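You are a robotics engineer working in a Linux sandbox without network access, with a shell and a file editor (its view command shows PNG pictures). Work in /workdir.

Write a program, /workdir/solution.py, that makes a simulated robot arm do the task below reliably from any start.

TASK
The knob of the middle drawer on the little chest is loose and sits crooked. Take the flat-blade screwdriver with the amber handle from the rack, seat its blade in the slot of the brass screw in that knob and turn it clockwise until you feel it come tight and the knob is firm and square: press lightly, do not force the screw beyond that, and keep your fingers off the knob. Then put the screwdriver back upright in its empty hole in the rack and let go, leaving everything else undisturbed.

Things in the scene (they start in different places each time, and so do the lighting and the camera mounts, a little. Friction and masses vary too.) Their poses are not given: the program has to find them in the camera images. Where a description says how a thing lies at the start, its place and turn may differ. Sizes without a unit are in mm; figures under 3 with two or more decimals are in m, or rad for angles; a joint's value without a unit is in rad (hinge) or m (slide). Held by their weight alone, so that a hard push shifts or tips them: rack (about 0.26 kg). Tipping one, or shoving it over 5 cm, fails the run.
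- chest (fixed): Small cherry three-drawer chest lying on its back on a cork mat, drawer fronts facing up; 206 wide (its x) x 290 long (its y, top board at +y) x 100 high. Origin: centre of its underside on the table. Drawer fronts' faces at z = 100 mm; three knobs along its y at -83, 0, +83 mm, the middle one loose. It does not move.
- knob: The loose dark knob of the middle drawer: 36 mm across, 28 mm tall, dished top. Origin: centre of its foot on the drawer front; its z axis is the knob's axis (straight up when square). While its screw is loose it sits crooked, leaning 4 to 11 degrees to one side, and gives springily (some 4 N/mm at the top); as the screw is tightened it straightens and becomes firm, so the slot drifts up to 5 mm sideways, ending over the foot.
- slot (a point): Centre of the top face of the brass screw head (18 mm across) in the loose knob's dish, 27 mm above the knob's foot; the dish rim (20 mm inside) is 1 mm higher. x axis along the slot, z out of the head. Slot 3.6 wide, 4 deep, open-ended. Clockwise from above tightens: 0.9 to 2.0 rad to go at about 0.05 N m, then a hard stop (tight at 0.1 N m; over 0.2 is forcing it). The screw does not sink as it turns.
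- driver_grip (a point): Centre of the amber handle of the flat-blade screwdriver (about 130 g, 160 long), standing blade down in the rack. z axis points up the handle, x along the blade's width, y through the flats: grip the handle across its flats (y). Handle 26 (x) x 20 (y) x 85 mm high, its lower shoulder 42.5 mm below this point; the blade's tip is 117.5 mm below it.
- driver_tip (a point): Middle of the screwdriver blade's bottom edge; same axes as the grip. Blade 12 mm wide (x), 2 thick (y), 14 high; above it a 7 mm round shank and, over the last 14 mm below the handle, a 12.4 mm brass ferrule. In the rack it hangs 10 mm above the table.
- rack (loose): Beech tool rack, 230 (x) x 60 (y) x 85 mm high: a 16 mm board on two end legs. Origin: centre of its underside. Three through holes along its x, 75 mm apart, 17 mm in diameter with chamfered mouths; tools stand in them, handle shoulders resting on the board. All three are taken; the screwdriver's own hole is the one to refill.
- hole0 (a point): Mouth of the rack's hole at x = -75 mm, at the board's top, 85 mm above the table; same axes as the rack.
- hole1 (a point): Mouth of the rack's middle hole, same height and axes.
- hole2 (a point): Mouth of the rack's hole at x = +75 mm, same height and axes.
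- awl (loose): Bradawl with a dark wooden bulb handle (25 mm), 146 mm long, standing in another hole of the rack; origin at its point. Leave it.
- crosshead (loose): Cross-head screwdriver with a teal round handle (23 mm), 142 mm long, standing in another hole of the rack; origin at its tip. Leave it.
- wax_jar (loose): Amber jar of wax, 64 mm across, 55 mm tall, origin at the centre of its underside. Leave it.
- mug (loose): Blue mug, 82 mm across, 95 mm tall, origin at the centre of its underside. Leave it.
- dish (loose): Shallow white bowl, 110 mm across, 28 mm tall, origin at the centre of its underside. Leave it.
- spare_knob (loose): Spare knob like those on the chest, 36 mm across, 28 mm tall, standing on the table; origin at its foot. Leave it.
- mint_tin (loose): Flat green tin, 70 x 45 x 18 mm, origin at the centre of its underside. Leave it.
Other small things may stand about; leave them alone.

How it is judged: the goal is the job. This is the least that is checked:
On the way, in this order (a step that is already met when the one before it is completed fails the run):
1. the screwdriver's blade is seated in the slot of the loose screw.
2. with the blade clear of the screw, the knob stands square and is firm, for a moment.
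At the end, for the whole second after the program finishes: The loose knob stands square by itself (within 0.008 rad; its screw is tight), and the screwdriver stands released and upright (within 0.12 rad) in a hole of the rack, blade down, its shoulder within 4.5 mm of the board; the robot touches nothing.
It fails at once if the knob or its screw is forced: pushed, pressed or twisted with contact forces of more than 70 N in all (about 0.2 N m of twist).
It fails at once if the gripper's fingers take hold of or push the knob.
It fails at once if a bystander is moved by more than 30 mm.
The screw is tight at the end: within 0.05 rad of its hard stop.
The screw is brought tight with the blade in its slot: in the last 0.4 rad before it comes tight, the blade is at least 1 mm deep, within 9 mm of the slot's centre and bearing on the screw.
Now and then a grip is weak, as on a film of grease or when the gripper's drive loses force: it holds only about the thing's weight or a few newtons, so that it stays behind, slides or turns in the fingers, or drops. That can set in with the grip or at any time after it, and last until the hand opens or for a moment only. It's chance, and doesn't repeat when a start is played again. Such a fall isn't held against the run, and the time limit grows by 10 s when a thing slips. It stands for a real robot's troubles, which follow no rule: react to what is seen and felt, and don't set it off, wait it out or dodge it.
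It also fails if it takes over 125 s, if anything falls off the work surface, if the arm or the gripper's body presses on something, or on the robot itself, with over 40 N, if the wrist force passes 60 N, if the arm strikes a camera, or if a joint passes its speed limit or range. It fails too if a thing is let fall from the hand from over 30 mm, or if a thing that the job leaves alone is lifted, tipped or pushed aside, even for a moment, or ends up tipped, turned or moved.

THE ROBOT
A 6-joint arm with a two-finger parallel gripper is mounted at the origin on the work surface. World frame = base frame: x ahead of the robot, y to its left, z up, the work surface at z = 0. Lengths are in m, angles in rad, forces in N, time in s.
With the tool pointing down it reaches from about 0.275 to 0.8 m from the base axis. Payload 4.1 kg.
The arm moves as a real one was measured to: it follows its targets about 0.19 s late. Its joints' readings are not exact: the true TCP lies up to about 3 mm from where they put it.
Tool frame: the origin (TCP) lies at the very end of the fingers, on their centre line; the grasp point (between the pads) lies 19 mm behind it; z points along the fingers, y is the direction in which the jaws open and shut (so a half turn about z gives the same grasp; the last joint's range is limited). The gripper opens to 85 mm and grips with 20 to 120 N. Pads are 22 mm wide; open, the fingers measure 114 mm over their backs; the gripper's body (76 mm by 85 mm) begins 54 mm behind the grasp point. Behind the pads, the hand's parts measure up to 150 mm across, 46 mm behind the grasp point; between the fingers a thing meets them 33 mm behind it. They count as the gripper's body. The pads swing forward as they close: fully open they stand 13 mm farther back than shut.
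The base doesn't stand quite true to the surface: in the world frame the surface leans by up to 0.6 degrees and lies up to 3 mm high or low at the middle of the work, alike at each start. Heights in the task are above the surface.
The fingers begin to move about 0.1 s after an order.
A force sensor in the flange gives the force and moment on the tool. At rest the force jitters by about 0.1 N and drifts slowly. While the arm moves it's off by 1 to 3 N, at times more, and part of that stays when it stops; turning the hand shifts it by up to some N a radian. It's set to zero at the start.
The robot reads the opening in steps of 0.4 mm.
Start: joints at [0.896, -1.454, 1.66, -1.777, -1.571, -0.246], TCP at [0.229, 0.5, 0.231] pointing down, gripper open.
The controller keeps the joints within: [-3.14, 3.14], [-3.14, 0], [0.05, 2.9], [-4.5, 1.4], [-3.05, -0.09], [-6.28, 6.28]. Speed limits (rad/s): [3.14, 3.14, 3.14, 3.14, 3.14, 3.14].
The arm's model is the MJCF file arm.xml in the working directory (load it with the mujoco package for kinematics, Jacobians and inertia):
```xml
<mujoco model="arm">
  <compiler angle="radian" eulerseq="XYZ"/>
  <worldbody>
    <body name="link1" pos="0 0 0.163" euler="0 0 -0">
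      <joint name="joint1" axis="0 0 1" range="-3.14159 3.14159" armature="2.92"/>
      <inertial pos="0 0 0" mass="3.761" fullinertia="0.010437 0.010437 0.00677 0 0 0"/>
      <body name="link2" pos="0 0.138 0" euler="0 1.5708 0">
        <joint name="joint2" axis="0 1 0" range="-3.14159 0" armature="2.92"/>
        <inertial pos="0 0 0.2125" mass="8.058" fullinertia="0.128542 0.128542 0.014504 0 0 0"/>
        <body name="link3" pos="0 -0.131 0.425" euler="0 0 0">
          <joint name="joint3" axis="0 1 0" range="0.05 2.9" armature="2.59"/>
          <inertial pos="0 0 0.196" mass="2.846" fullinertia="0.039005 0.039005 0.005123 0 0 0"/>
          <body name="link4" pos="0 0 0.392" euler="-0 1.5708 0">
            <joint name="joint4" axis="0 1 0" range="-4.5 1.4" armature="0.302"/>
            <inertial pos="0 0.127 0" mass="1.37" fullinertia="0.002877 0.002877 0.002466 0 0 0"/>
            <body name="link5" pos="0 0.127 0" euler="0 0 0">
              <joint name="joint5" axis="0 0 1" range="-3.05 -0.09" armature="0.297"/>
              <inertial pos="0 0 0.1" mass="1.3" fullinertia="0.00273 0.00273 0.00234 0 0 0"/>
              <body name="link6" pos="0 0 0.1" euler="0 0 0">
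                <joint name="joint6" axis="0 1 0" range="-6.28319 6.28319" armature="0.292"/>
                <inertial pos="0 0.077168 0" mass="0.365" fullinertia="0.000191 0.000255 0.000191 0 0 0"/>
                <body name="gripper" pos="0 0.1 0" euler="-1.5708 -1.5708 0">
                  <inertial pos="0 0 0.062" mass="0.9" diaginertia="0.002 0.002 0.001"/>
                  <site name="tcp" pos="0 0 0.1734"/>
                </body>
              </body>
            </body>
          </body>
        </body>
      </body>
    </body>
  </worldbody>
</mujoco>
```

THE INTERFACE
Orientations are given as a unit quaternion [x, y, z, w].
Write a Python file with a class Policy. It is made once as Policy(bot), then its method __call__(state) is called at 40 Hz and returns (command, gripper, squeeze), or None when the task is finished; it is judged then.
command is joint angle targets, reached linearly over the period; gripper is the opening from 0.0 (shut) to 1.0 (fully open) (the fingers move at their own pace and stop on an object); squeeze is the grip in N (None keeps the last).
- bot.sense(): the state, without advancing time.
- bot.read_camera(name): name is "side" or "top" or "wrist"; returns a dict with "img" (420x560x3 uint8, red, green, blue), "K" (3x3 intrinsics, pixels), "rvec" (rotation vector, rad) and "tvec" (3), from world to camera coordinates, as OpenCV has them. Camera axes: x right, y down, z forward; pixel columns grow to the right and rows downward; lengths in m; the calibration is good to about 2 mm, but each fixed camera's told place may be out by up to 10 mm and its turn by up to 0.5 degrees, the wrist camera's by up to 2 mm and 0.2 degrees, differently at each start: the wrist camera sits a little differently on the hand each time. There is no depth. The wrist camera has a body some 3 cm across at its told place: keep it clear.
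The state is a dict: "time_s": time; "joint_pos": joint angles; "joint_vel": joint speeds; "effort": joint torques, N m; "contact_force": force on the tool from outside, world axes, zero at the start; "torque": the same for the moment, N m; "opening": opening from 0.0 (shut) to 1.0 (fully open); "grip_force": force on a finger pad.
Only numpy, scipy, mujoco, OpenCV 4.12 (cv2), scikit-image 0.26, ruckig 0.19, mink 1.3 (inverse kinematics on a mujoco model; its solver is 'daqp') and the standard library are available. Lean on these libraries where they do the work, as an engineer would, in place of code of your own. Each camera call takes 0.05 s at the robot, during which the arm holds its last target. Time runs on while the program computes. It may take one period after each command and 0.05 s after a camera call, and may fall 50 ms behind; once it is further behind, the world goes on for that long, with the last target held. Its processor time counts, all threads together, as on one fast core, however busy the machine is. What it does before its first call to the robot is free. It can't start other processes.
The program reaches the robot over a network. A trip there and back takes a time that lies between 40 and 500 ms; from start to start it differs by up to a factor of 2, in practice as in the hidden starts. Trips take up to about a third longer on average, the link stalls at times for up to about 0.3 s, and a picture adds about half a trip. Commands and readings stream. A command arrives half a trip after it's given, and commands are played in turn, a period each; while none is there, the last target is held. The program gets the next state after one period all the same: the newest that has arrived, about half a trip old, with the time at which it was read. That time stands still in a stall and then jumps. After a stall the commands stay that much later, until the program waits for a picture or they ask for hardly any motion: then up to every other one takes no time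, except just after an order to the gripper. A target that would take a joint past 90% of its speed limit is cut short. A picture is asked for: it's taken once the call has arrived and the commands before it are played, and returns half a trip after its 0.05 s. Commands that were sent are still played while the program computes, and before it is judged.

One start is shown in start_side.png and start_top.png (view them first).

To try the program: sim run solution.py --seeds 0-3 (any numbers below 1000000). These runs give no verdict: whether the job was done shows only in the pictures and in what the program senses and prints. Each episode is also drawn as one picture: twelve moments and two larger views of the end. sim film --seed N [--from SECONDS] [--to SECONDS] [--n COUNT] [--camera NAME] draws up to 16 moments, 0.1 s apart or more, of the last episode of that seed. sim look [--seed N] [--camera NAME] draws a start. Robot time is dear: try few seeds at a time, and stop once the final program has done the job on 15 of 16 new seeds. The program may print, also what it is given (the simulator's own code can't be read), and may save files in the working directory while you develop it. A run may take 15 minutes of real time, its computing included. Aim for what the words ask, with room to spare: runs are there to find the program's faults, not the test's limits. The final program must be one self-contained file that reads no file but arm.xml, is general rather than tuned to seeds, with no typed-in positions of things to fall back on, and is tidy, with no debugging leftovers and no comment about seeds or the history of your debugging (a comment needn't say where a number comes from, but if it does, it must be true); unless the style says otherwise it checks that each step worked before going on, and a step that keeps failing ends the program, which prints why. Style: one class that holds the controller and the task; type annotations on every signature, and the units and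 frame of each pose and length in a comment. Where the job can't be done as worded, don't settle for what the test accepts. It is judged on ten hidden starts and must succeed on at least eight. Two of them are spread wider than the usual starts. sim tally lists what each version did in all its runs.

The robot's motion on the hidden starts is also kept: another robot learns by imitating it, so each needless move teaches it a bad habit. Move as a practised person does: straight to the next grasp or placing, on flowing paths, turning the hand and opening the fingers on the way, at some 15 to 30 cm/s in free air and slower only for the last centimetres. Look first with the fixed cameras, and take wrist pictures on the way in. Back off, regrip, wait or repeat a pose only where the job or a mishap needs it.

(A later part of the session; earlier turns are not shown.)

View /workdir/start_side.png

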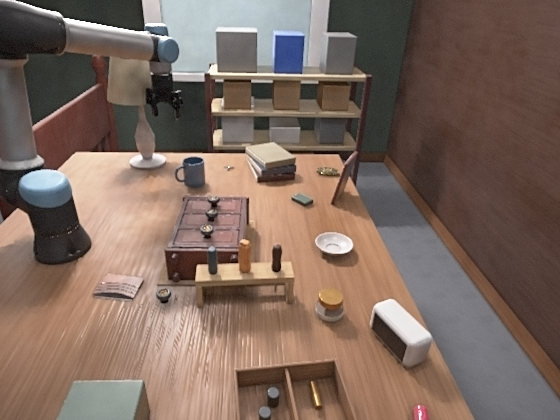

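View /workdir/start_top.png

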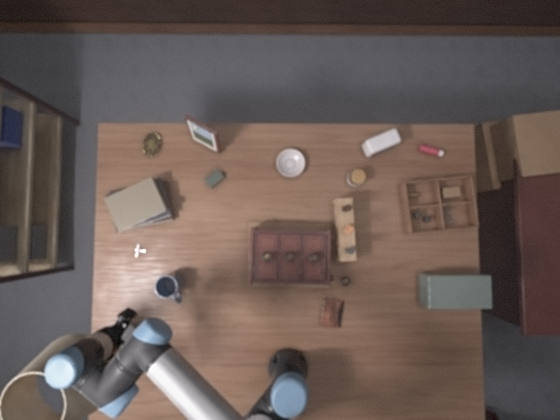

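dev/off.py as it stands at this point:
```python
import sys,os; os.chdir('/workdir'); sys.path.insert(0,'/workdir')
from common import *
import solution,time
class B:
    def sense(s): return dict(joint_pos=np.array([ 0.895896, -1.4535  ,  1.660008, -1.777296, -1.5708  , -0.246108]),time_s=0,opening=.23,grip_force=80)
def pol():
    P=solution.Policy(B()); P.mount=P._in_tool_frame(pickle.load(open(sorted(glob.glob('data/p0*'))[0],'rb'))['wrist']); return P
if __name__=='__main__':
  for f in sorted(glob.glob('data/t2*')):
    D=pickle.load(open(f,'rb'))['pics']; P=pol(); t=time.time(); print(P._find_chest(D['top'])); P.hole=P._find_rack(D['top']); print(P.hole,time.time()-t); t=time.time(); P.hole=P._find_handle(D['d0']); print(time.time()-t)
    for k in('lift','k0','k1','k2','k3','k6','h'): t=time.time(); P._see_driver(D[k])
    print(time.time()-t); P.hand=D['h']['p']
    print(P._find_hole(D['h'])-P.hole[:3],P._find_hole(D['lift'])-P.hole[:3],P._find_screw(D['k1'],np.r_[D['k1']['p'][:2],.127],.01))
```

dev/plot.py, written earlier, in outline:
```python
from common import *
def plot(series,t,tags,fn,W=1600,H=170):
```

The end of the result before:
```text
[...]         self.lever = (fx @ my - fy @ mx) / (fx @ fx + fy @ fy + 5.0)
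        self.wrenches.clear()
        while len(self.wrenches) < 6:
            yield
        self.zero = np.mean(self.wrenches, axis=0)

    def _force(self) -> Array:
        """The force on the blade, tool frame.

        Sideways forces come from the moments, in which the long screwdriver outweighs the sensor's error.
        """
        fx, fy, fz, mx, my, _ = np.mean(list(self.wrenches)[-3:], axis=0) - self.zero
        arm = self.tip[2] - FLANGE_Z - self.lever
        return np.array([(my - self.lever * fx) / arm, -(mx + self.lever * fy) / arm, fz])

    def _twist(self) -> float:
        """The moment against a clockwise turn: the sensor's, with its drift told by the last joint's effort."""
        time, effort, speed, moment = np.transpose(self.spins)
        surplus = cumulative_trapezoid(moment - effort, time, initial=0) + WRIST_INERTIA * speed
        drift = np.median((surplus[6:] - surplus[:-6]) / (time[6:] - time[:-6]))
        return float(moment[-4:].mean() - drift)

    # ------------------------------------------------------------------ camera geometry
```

```bash
cd /workdir; sim run solution.py --seeds 100-107 | grep -v drawn; ls -t pics | head -8
```

```text
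seed 100: ran (40.18 s, 0.3 s of it while the program computed)
  peaks (forces smoothed over 0.04 s; joint_speed as a share of its limit): {'wrist_N': 8.63, 'joint_speed': 0.25}
  printed:
    The screw is tight; its head is 0.0 mm off centre.
    Done: the screw is tight and the screwdriver stands in the rack.
seed 101: ran (43.38 s, 0.21 s of it while the program computed)
  peaks (forces smoothed over 0.04 s; joint_speed as a share of its limit): {'wrist_N': 12.05, 'joint_speed': 0.44}
  printed:
    The screw is tight; its head is 0.1 mm off centre.
    Done: the screw is tight and the screwdriver stands in the rack.
seed 102: ran (40.4 s, 0.25 s of it while the program computed)
  peaks (forces smoothed over 0.04 s; joint_speed as a share of its limit): {'wrist_N': 10.36, 'joint_speed': 0.36}
  printed:
    The screw is tight; its head is 0.2 mm off centre.
    Done: the screw is tight and the screwdriver stands in the rack.
seed 103: ran (43.53 s, 0.17 s of it while the program computed)
  peaks (forces smoothed over 0.04 s; joint_speed as a share of its limit): {'wrist_N': 13.57, 'joint_speed': 0.47}
  printed:
    The screw is tight; its head is 0.1 mm off centre.
    Done: the screw is tight and the screwdriver stands in the rack.
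seed 104: ran (44.05 s, 0.23 s of it while the program computed)
  peaks (forces smoothed over 0.04 s; joint_speed as a share of its limit): {'wrist_N': 8.44, 'joint_speed': 0.25}
  printed:
    The screw is tight; its head is 0.1 mm off centre.
    Done: the screw is tight and the screwdriver stands in the rack.
seed 105: ran (44.53 s, 0.16 s of it while the program computed)
  peaks (forces smoothed over 0.04 s; joint_speed as a share of its limit): {'wrist_N': 9.91, 'joint_speed': 0.47}
  printed:
    The screw is tight; its head is 0.1 mm off centre.
    Done: the screw is tight and the screwdriver stands in the rack.
seed 106: ran (48.94 s, 0.17 s of it while the program computed)
  peaks (forces smoothed over 0.04 s; joint_speed as a share of its limit): {'wrist_N': 7.72, 'joint_speed': 0.4}
  printed:
    The grip has gone weak with the blade still in the rack: gripping afresh.
    The screw is tight; its head is 0.4 mm off centre.
    Done: the screw is tight and the screwdriver stands in the rack.
seed 107: ran (45.24 s, 0.19 s of it while the program computed)
  peaks (forces smoothed over 0.04 s; joint_speed as a share of its limit): {'wrist_N': 10.94, 'joint_speed': 0.47}
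  printed:
    The screw is tight; its head is 0.1 mm off centre.
    Done: the screw is tight and the screwdriver stands in the rack.
8 run
film_34_107.png
film_34_106.png
film_34_105.png
film_34_104.png
film_34_103.png
film_34_102.png
film_34_101.png
film_34_100.png
```

View /workdir/pics/film_34_106.png

```bash
cd /workdir; sim run solution.py --seeds 108-115 | grep -v drawn; sim tally | tail -3; python -c "
import cv2,glob,numpy as np
I=[cv2.resize(cv2.imread(sorted(glob.glob(f'pics/film_*_{s}.png'))[-1])[675:,:600],(400,300)) for s in range(100,116)]
cv2.imwrite('m.png',np.vstack([np.hstack(I[i:i+4]) for i in range(0,16,4)]))"
```

View /workdir/m.png

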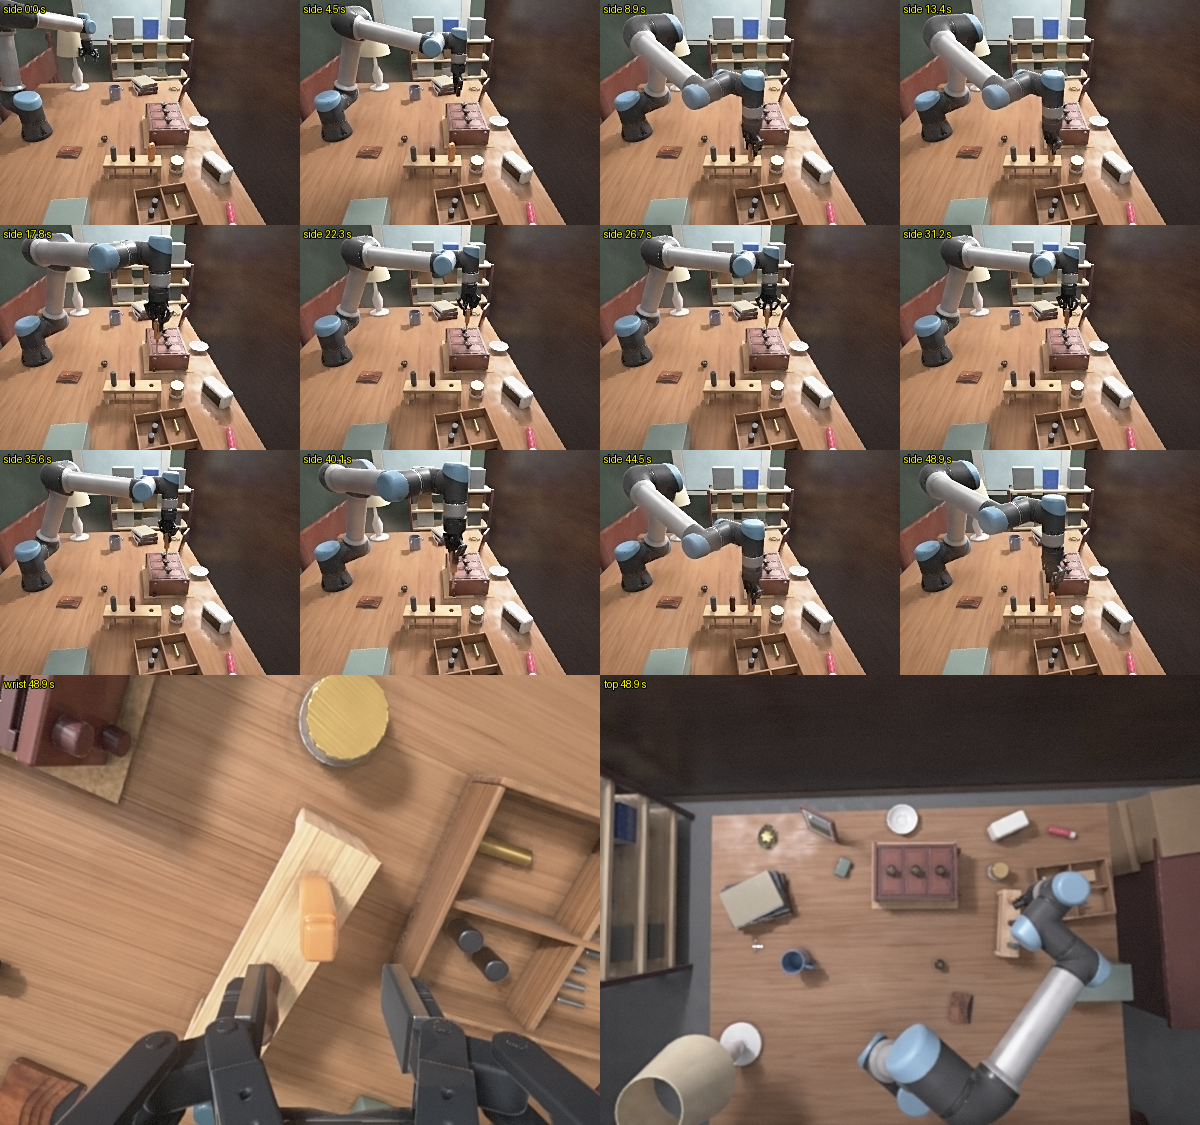

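```text
seed 108: ran (45.33 s, 0.19 s of it while the program computed)
  peaks (forces smoothed over 0.04 s; joint_speed as a share of its limit): {'wrist_N': 12.11, 'joint_speed': 0.47}
  printed:
    The screw is tight; its head is 0.1 mm off centre.
    Done: the screw is tight and the screwdriver stands in the rack.
seed 109: ran (50.4 s, 0.4 s of it while the program computed)
  peaks (forces smoothed over 0.04 s; joint_speed as a share of its limit): {'wrist_N': 9.91, 'joint_speed': 0.41}
  printed:
    The grip has gone weak with the blade still in the rack: gripping afresh.
    The screw is tight; its head is 0.1 mm off centre.
    Done: the screw is tight and the screwdriver stands in the rack.
seed 110: ran (47.27 s, 0.18 s of it while the program computed)
  peaks (forces smoothed over 0.04 s; joint_speed as a share of its limit): {'wrist_N': 6.21, 'joint_speed': 0.47}
  printed:
    The grip has gone weak with the blade still in the rack: gripping afresh.
    The screw is tight; its head is 0.1 mm off centre.
    Done: the screw is tight and the screwdriver stands in the rack.
seed 111: ran (42.58 s, 0.18 s of it while the program computed)
  peaks (forces smoothed over 0.04 s; joint_speed as a share of its limit): {'wrist_N': 10.4, 'joint_speed': 0.47}
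  printed:
    The screw is tight; its head is 0.1 mm off centre.
    Done: the screw is tight and the screwdriver stands in the rack.
seed 112: ran (48.72 s, 0.15 s of it while the program computed)
  peaks (forces smoothed over 0.04 s; joint_speed as a share of its limit): {'wrist_N': 7.62, 'joint_speed': 0.4}
  printed:
    The screw is tight; its head is 0.2 mm off centre.
    Done: the screw is tight and the screwdriver stands in the rack.
seed 113: ran (40.63 s, 0.17 s of it while the program computed)
  peaks (forces smoothed over 0.04 s; joint_speed as a share of its limit): {'wrist_N': 7.69, 'joint_speed': 0.47}
  printed:
    The screw is tight; its head is 0.3 mm off centre.
    Done: the screw is tight and the screwdriver stands in the rack.
seed 114: ran (40.14 s, 0.23 s of it while the program computed)
  peaks (forces smoothed over 0.04 s; joint_speed as a share of its limit): {'wrist_N': 7.92, 'joint_speed': 0.44}
  printed:
    The screw is tight; its head is 0.3 mm off centre.
    Done: the screw is tight and the screwdriver stands in the rack.
seed 115: ran (45.56 s, 0.19 s of it while the program computed)
  peaks (forces smoothed over 0.04 s; joint_speed as a share of its limit): {'wrist_N': 9.11, 'joint_speed': 0.47}
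  printed:
    The screw is tight; its head is 0.2 mm off centre.
    Done: the screw is tight and the screwdriver stands in the rack.
8 run
version 9, dev/inj_A.py: 1 runs, on seeds 16; peak wrist force 7 N, highest fall 0 mm, largest shift of a thing to be left alone 1 mm
version 10, dev/inj_B.py: 1 runs, on seeds 17; peak wrist force 9 N, highest fall 0 mm, largest shift of a thing to be left alone 0 mm
version 11, solution.py as it stands: 16 runs, on seeds 100-115; peak wrist force 14 N, highest fall 0 mm, largest shift of a thing to be left alone 0 mm
```

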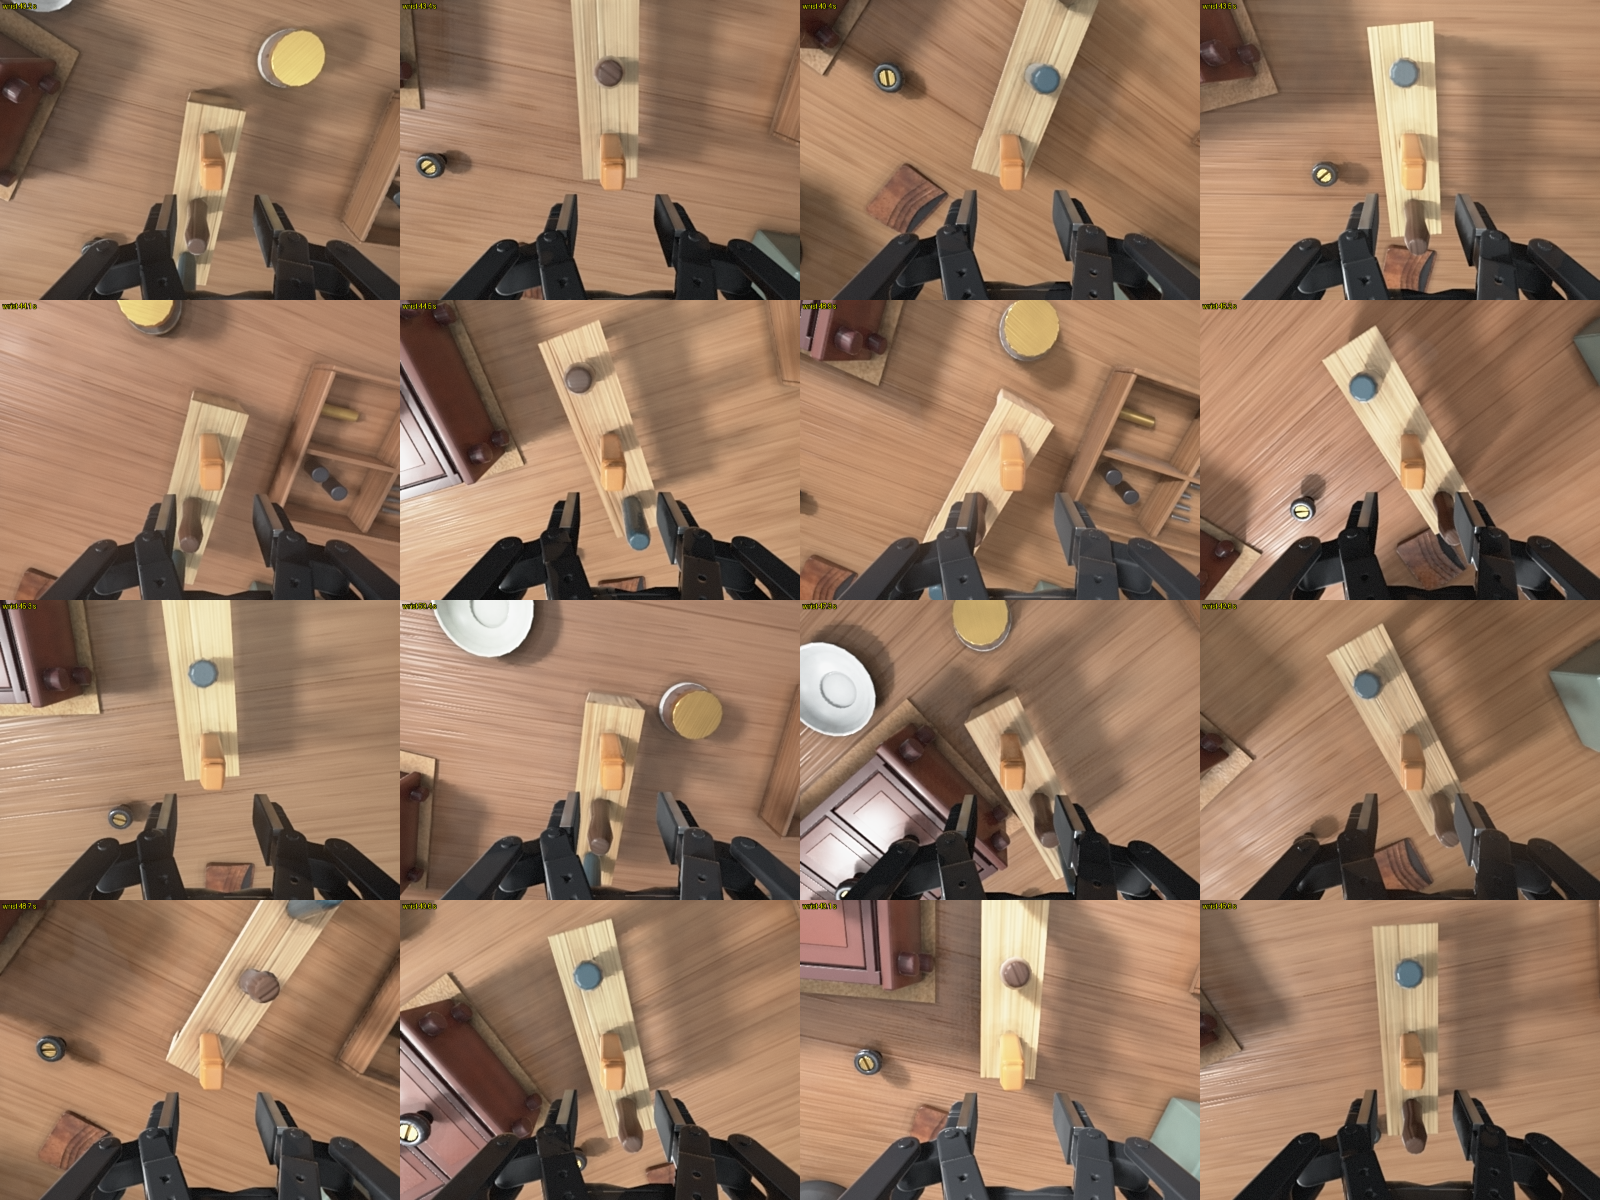

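```bash
cd /workdir/dev; cat > a18.py <<'E'
from off import *
from plot import load
for f in sorted(glob.glob('data/r[1-9]*'))+sorted(glob.glob('data/i*')):
    D=load(f); P=pol(); c=[c for c in D['pics'][2:] if D['tag'][c['i']-1] in('tighten','withdraw')][-1]
    P.screws=c['knobs'].copy(); P._see_screws(c,.012); d=P.screws[0]-P.screws[2]
    print(f[5:7],'offset %.2f mm  slot-chest %.3f'%(np.linalg.norm(P.lean)*1e3,(P.slot_yaw-np.arctan2(d[1],d[0])+np.pi/2)%np.pi))
E
python a18.py; cd ..; sim film --seed 106 --camera wrist --from 37.4 --to 39.6 --n 12; sim film --seed 113 --camera wrist --from 29.5 --to 32 --n 12;  sim film --seed 114 --camera wrist --from 29 --to 31.5 --n 12
```

```text
r1 offset 0.02 mm  slot-chest 0.902
r1 offset 0.14 mm  slot-chest 0.889
r2 offset 0.25 mm  slot-chest 0.899
r2 offset 0.23 mm  slot-chest 0.917
r2 offset 0.19 mm  slot-chest 0.905
r2 offset 0.13 mm  slot-chest 0.901
r3 offset 0.07 mm  slot-chest 0.910
r3 offset 0.17 mm  slot-chest 0.893
r3 offset 0.15 mm  slot-chest 0.905
r3 offset 0.10 mm  slot-chest 0.872
r3 offset 0.29 mm  slot-chest 0.891
r3 offset 0.07 mm  slot-chest 0.891
iA offset 0.20 mm  slot-chest 0.901
iA offset 0.14 mm  slot-chest 0.888
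iB offset 0.08 mm  slot-chest 0.893
iB offset 0.12 mm  slot-chest 0.916
picture: /workdir/pics/part_0_106.png
picture: /workdir/pics/part_1_113.png
picture: /workdir/pics/part_2_114.png
```

View /workdir/pics/part_0_106.png

View /workdir/pics/part_1_113.png

View /workdir/pics/part_2_114.png

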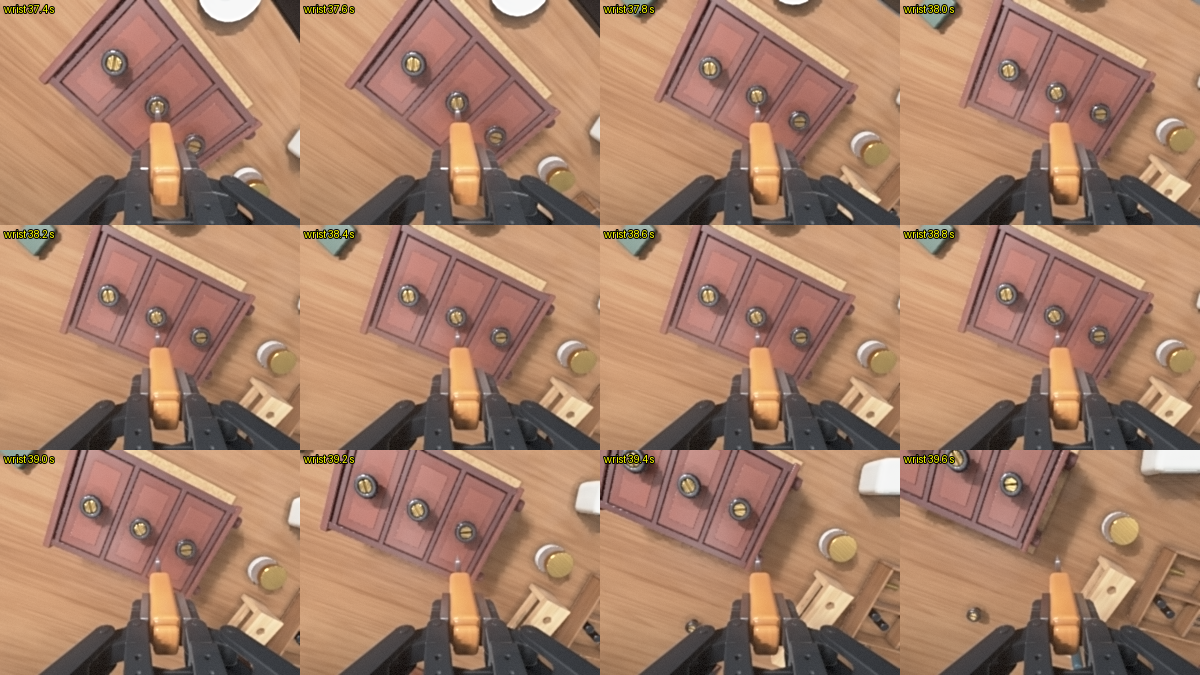

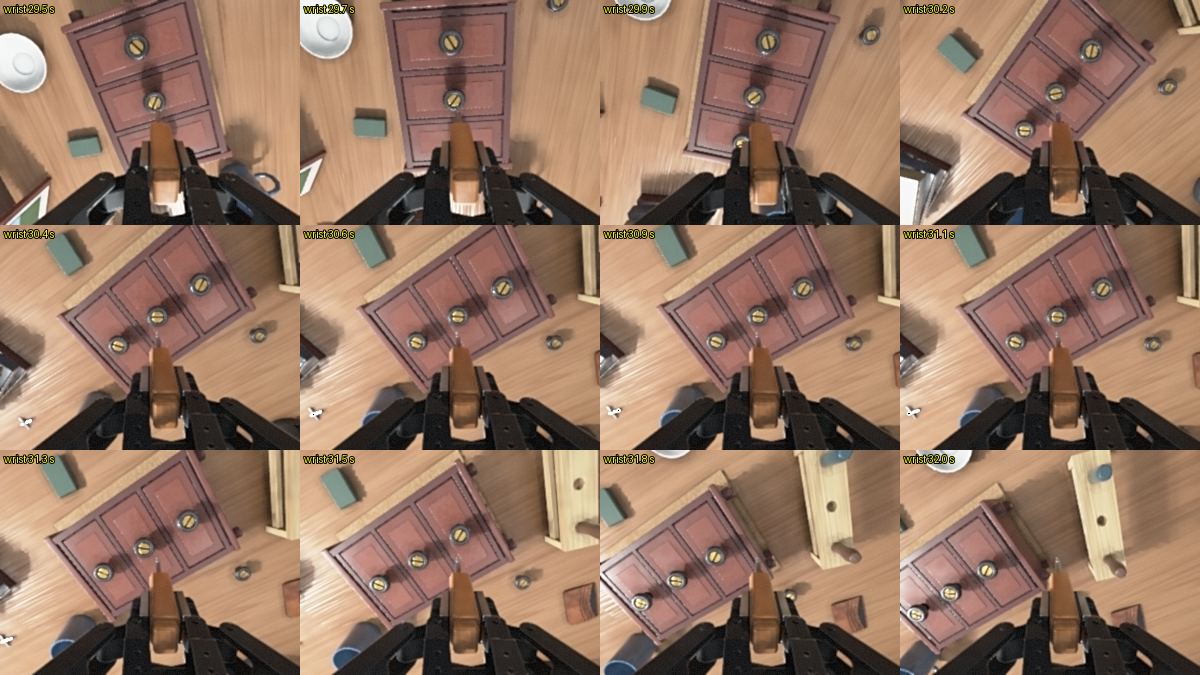

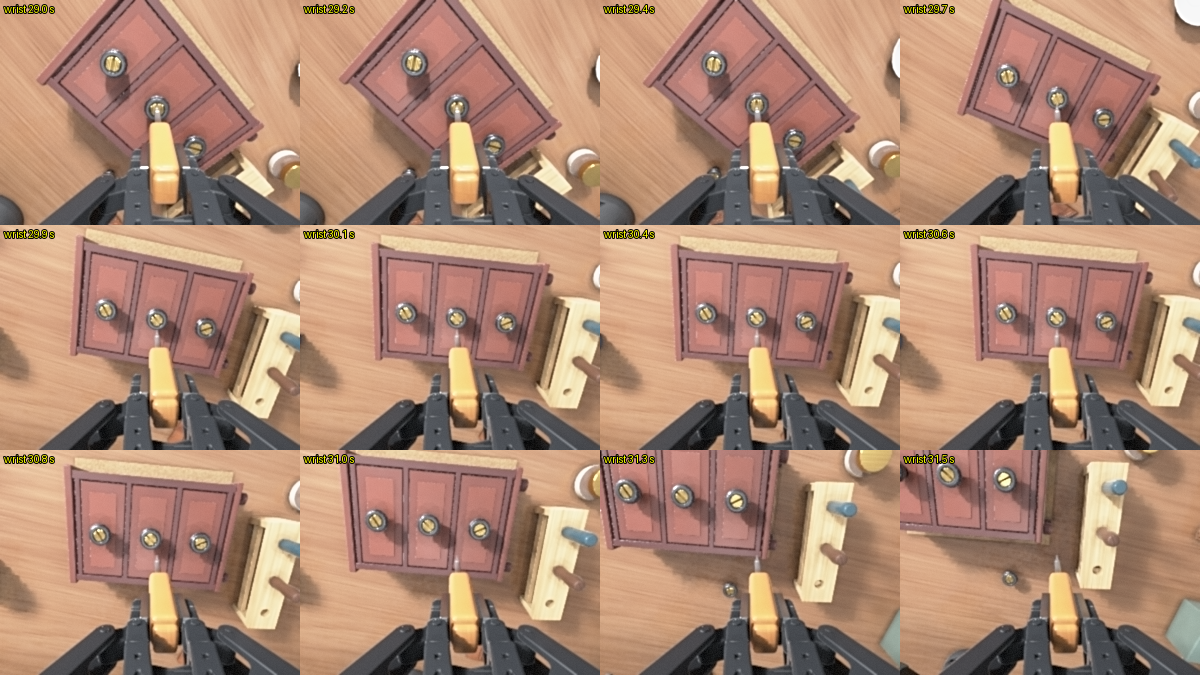

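```bash
cd /workdir/dev; cat > a19.py <<'E'
from off import *
P=pol(); A=P._axes(0.); R=cv2.Rodrigues(P.mount['rvec'])[0]; tcp=np.array([0,0,.299])
for f,fr,px in (('part_0_106',(4,5,6),((108,71),(157,92),(201,112))),('part_1_113',(5,6,7),((116,117),(157,91),(203,63))),('part_2_114',(5,6,7),((106,89),(156,93),(206,97)))):
    im=cv2.imread(f'pics/{f}.png')[...,::-1]; o=[]
    for n in fr:
        I=cv2.resize(im[n//4*225:n//4*225+225,n%4*300:n%4*300+300],(560,420),interpolation=cv2.INTER_CUBIC)
        c=dict(img=I,K=P.mount['K'],rvec=cv2.Rodrigues(R@A.T)[0],tvec=P.mount['tvec']-R@A.T@tcp)
        P.screws=P._on_level(c,np.array(px)*560/300,.127); ok=P._see_screws(c,.01); d=P.screws[0]-P.screws[2]
        o.append((ok,round((P.slot_yaw-np.arctan2(d[1],d[0])+np.pi/2)%np.pi,3)))
    print(f,o)
E
python a19.py; cd ..; rm -f m.png m2.png m_top.png m_side.png; rm -rf __pycache__; grep -n -i "seed\|debug\|/workdir" solution.py; wc -l solution.py; sim tally | tail -1
```

```text
part_0_106 [(True, np.float64(2.357)), (True, np.float64(0.803)), (True, np.float64(0.845))]
part_1_113 [(True, np.float64(0.931)), (True, np.float64(0.916)), (True, np.float64(0.929))]
part_2_114 [(True, np.float64(1.619)), (True, np.float64(0.854)), (True, np.float64(0.059))]
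821 solution.py
version 11, solution.py as it stands: 16 runs, on seeds 100-115; peak wrist force 14 N, highest fall 0 mm, largest shift of a thing to be left alone 0 mm
```

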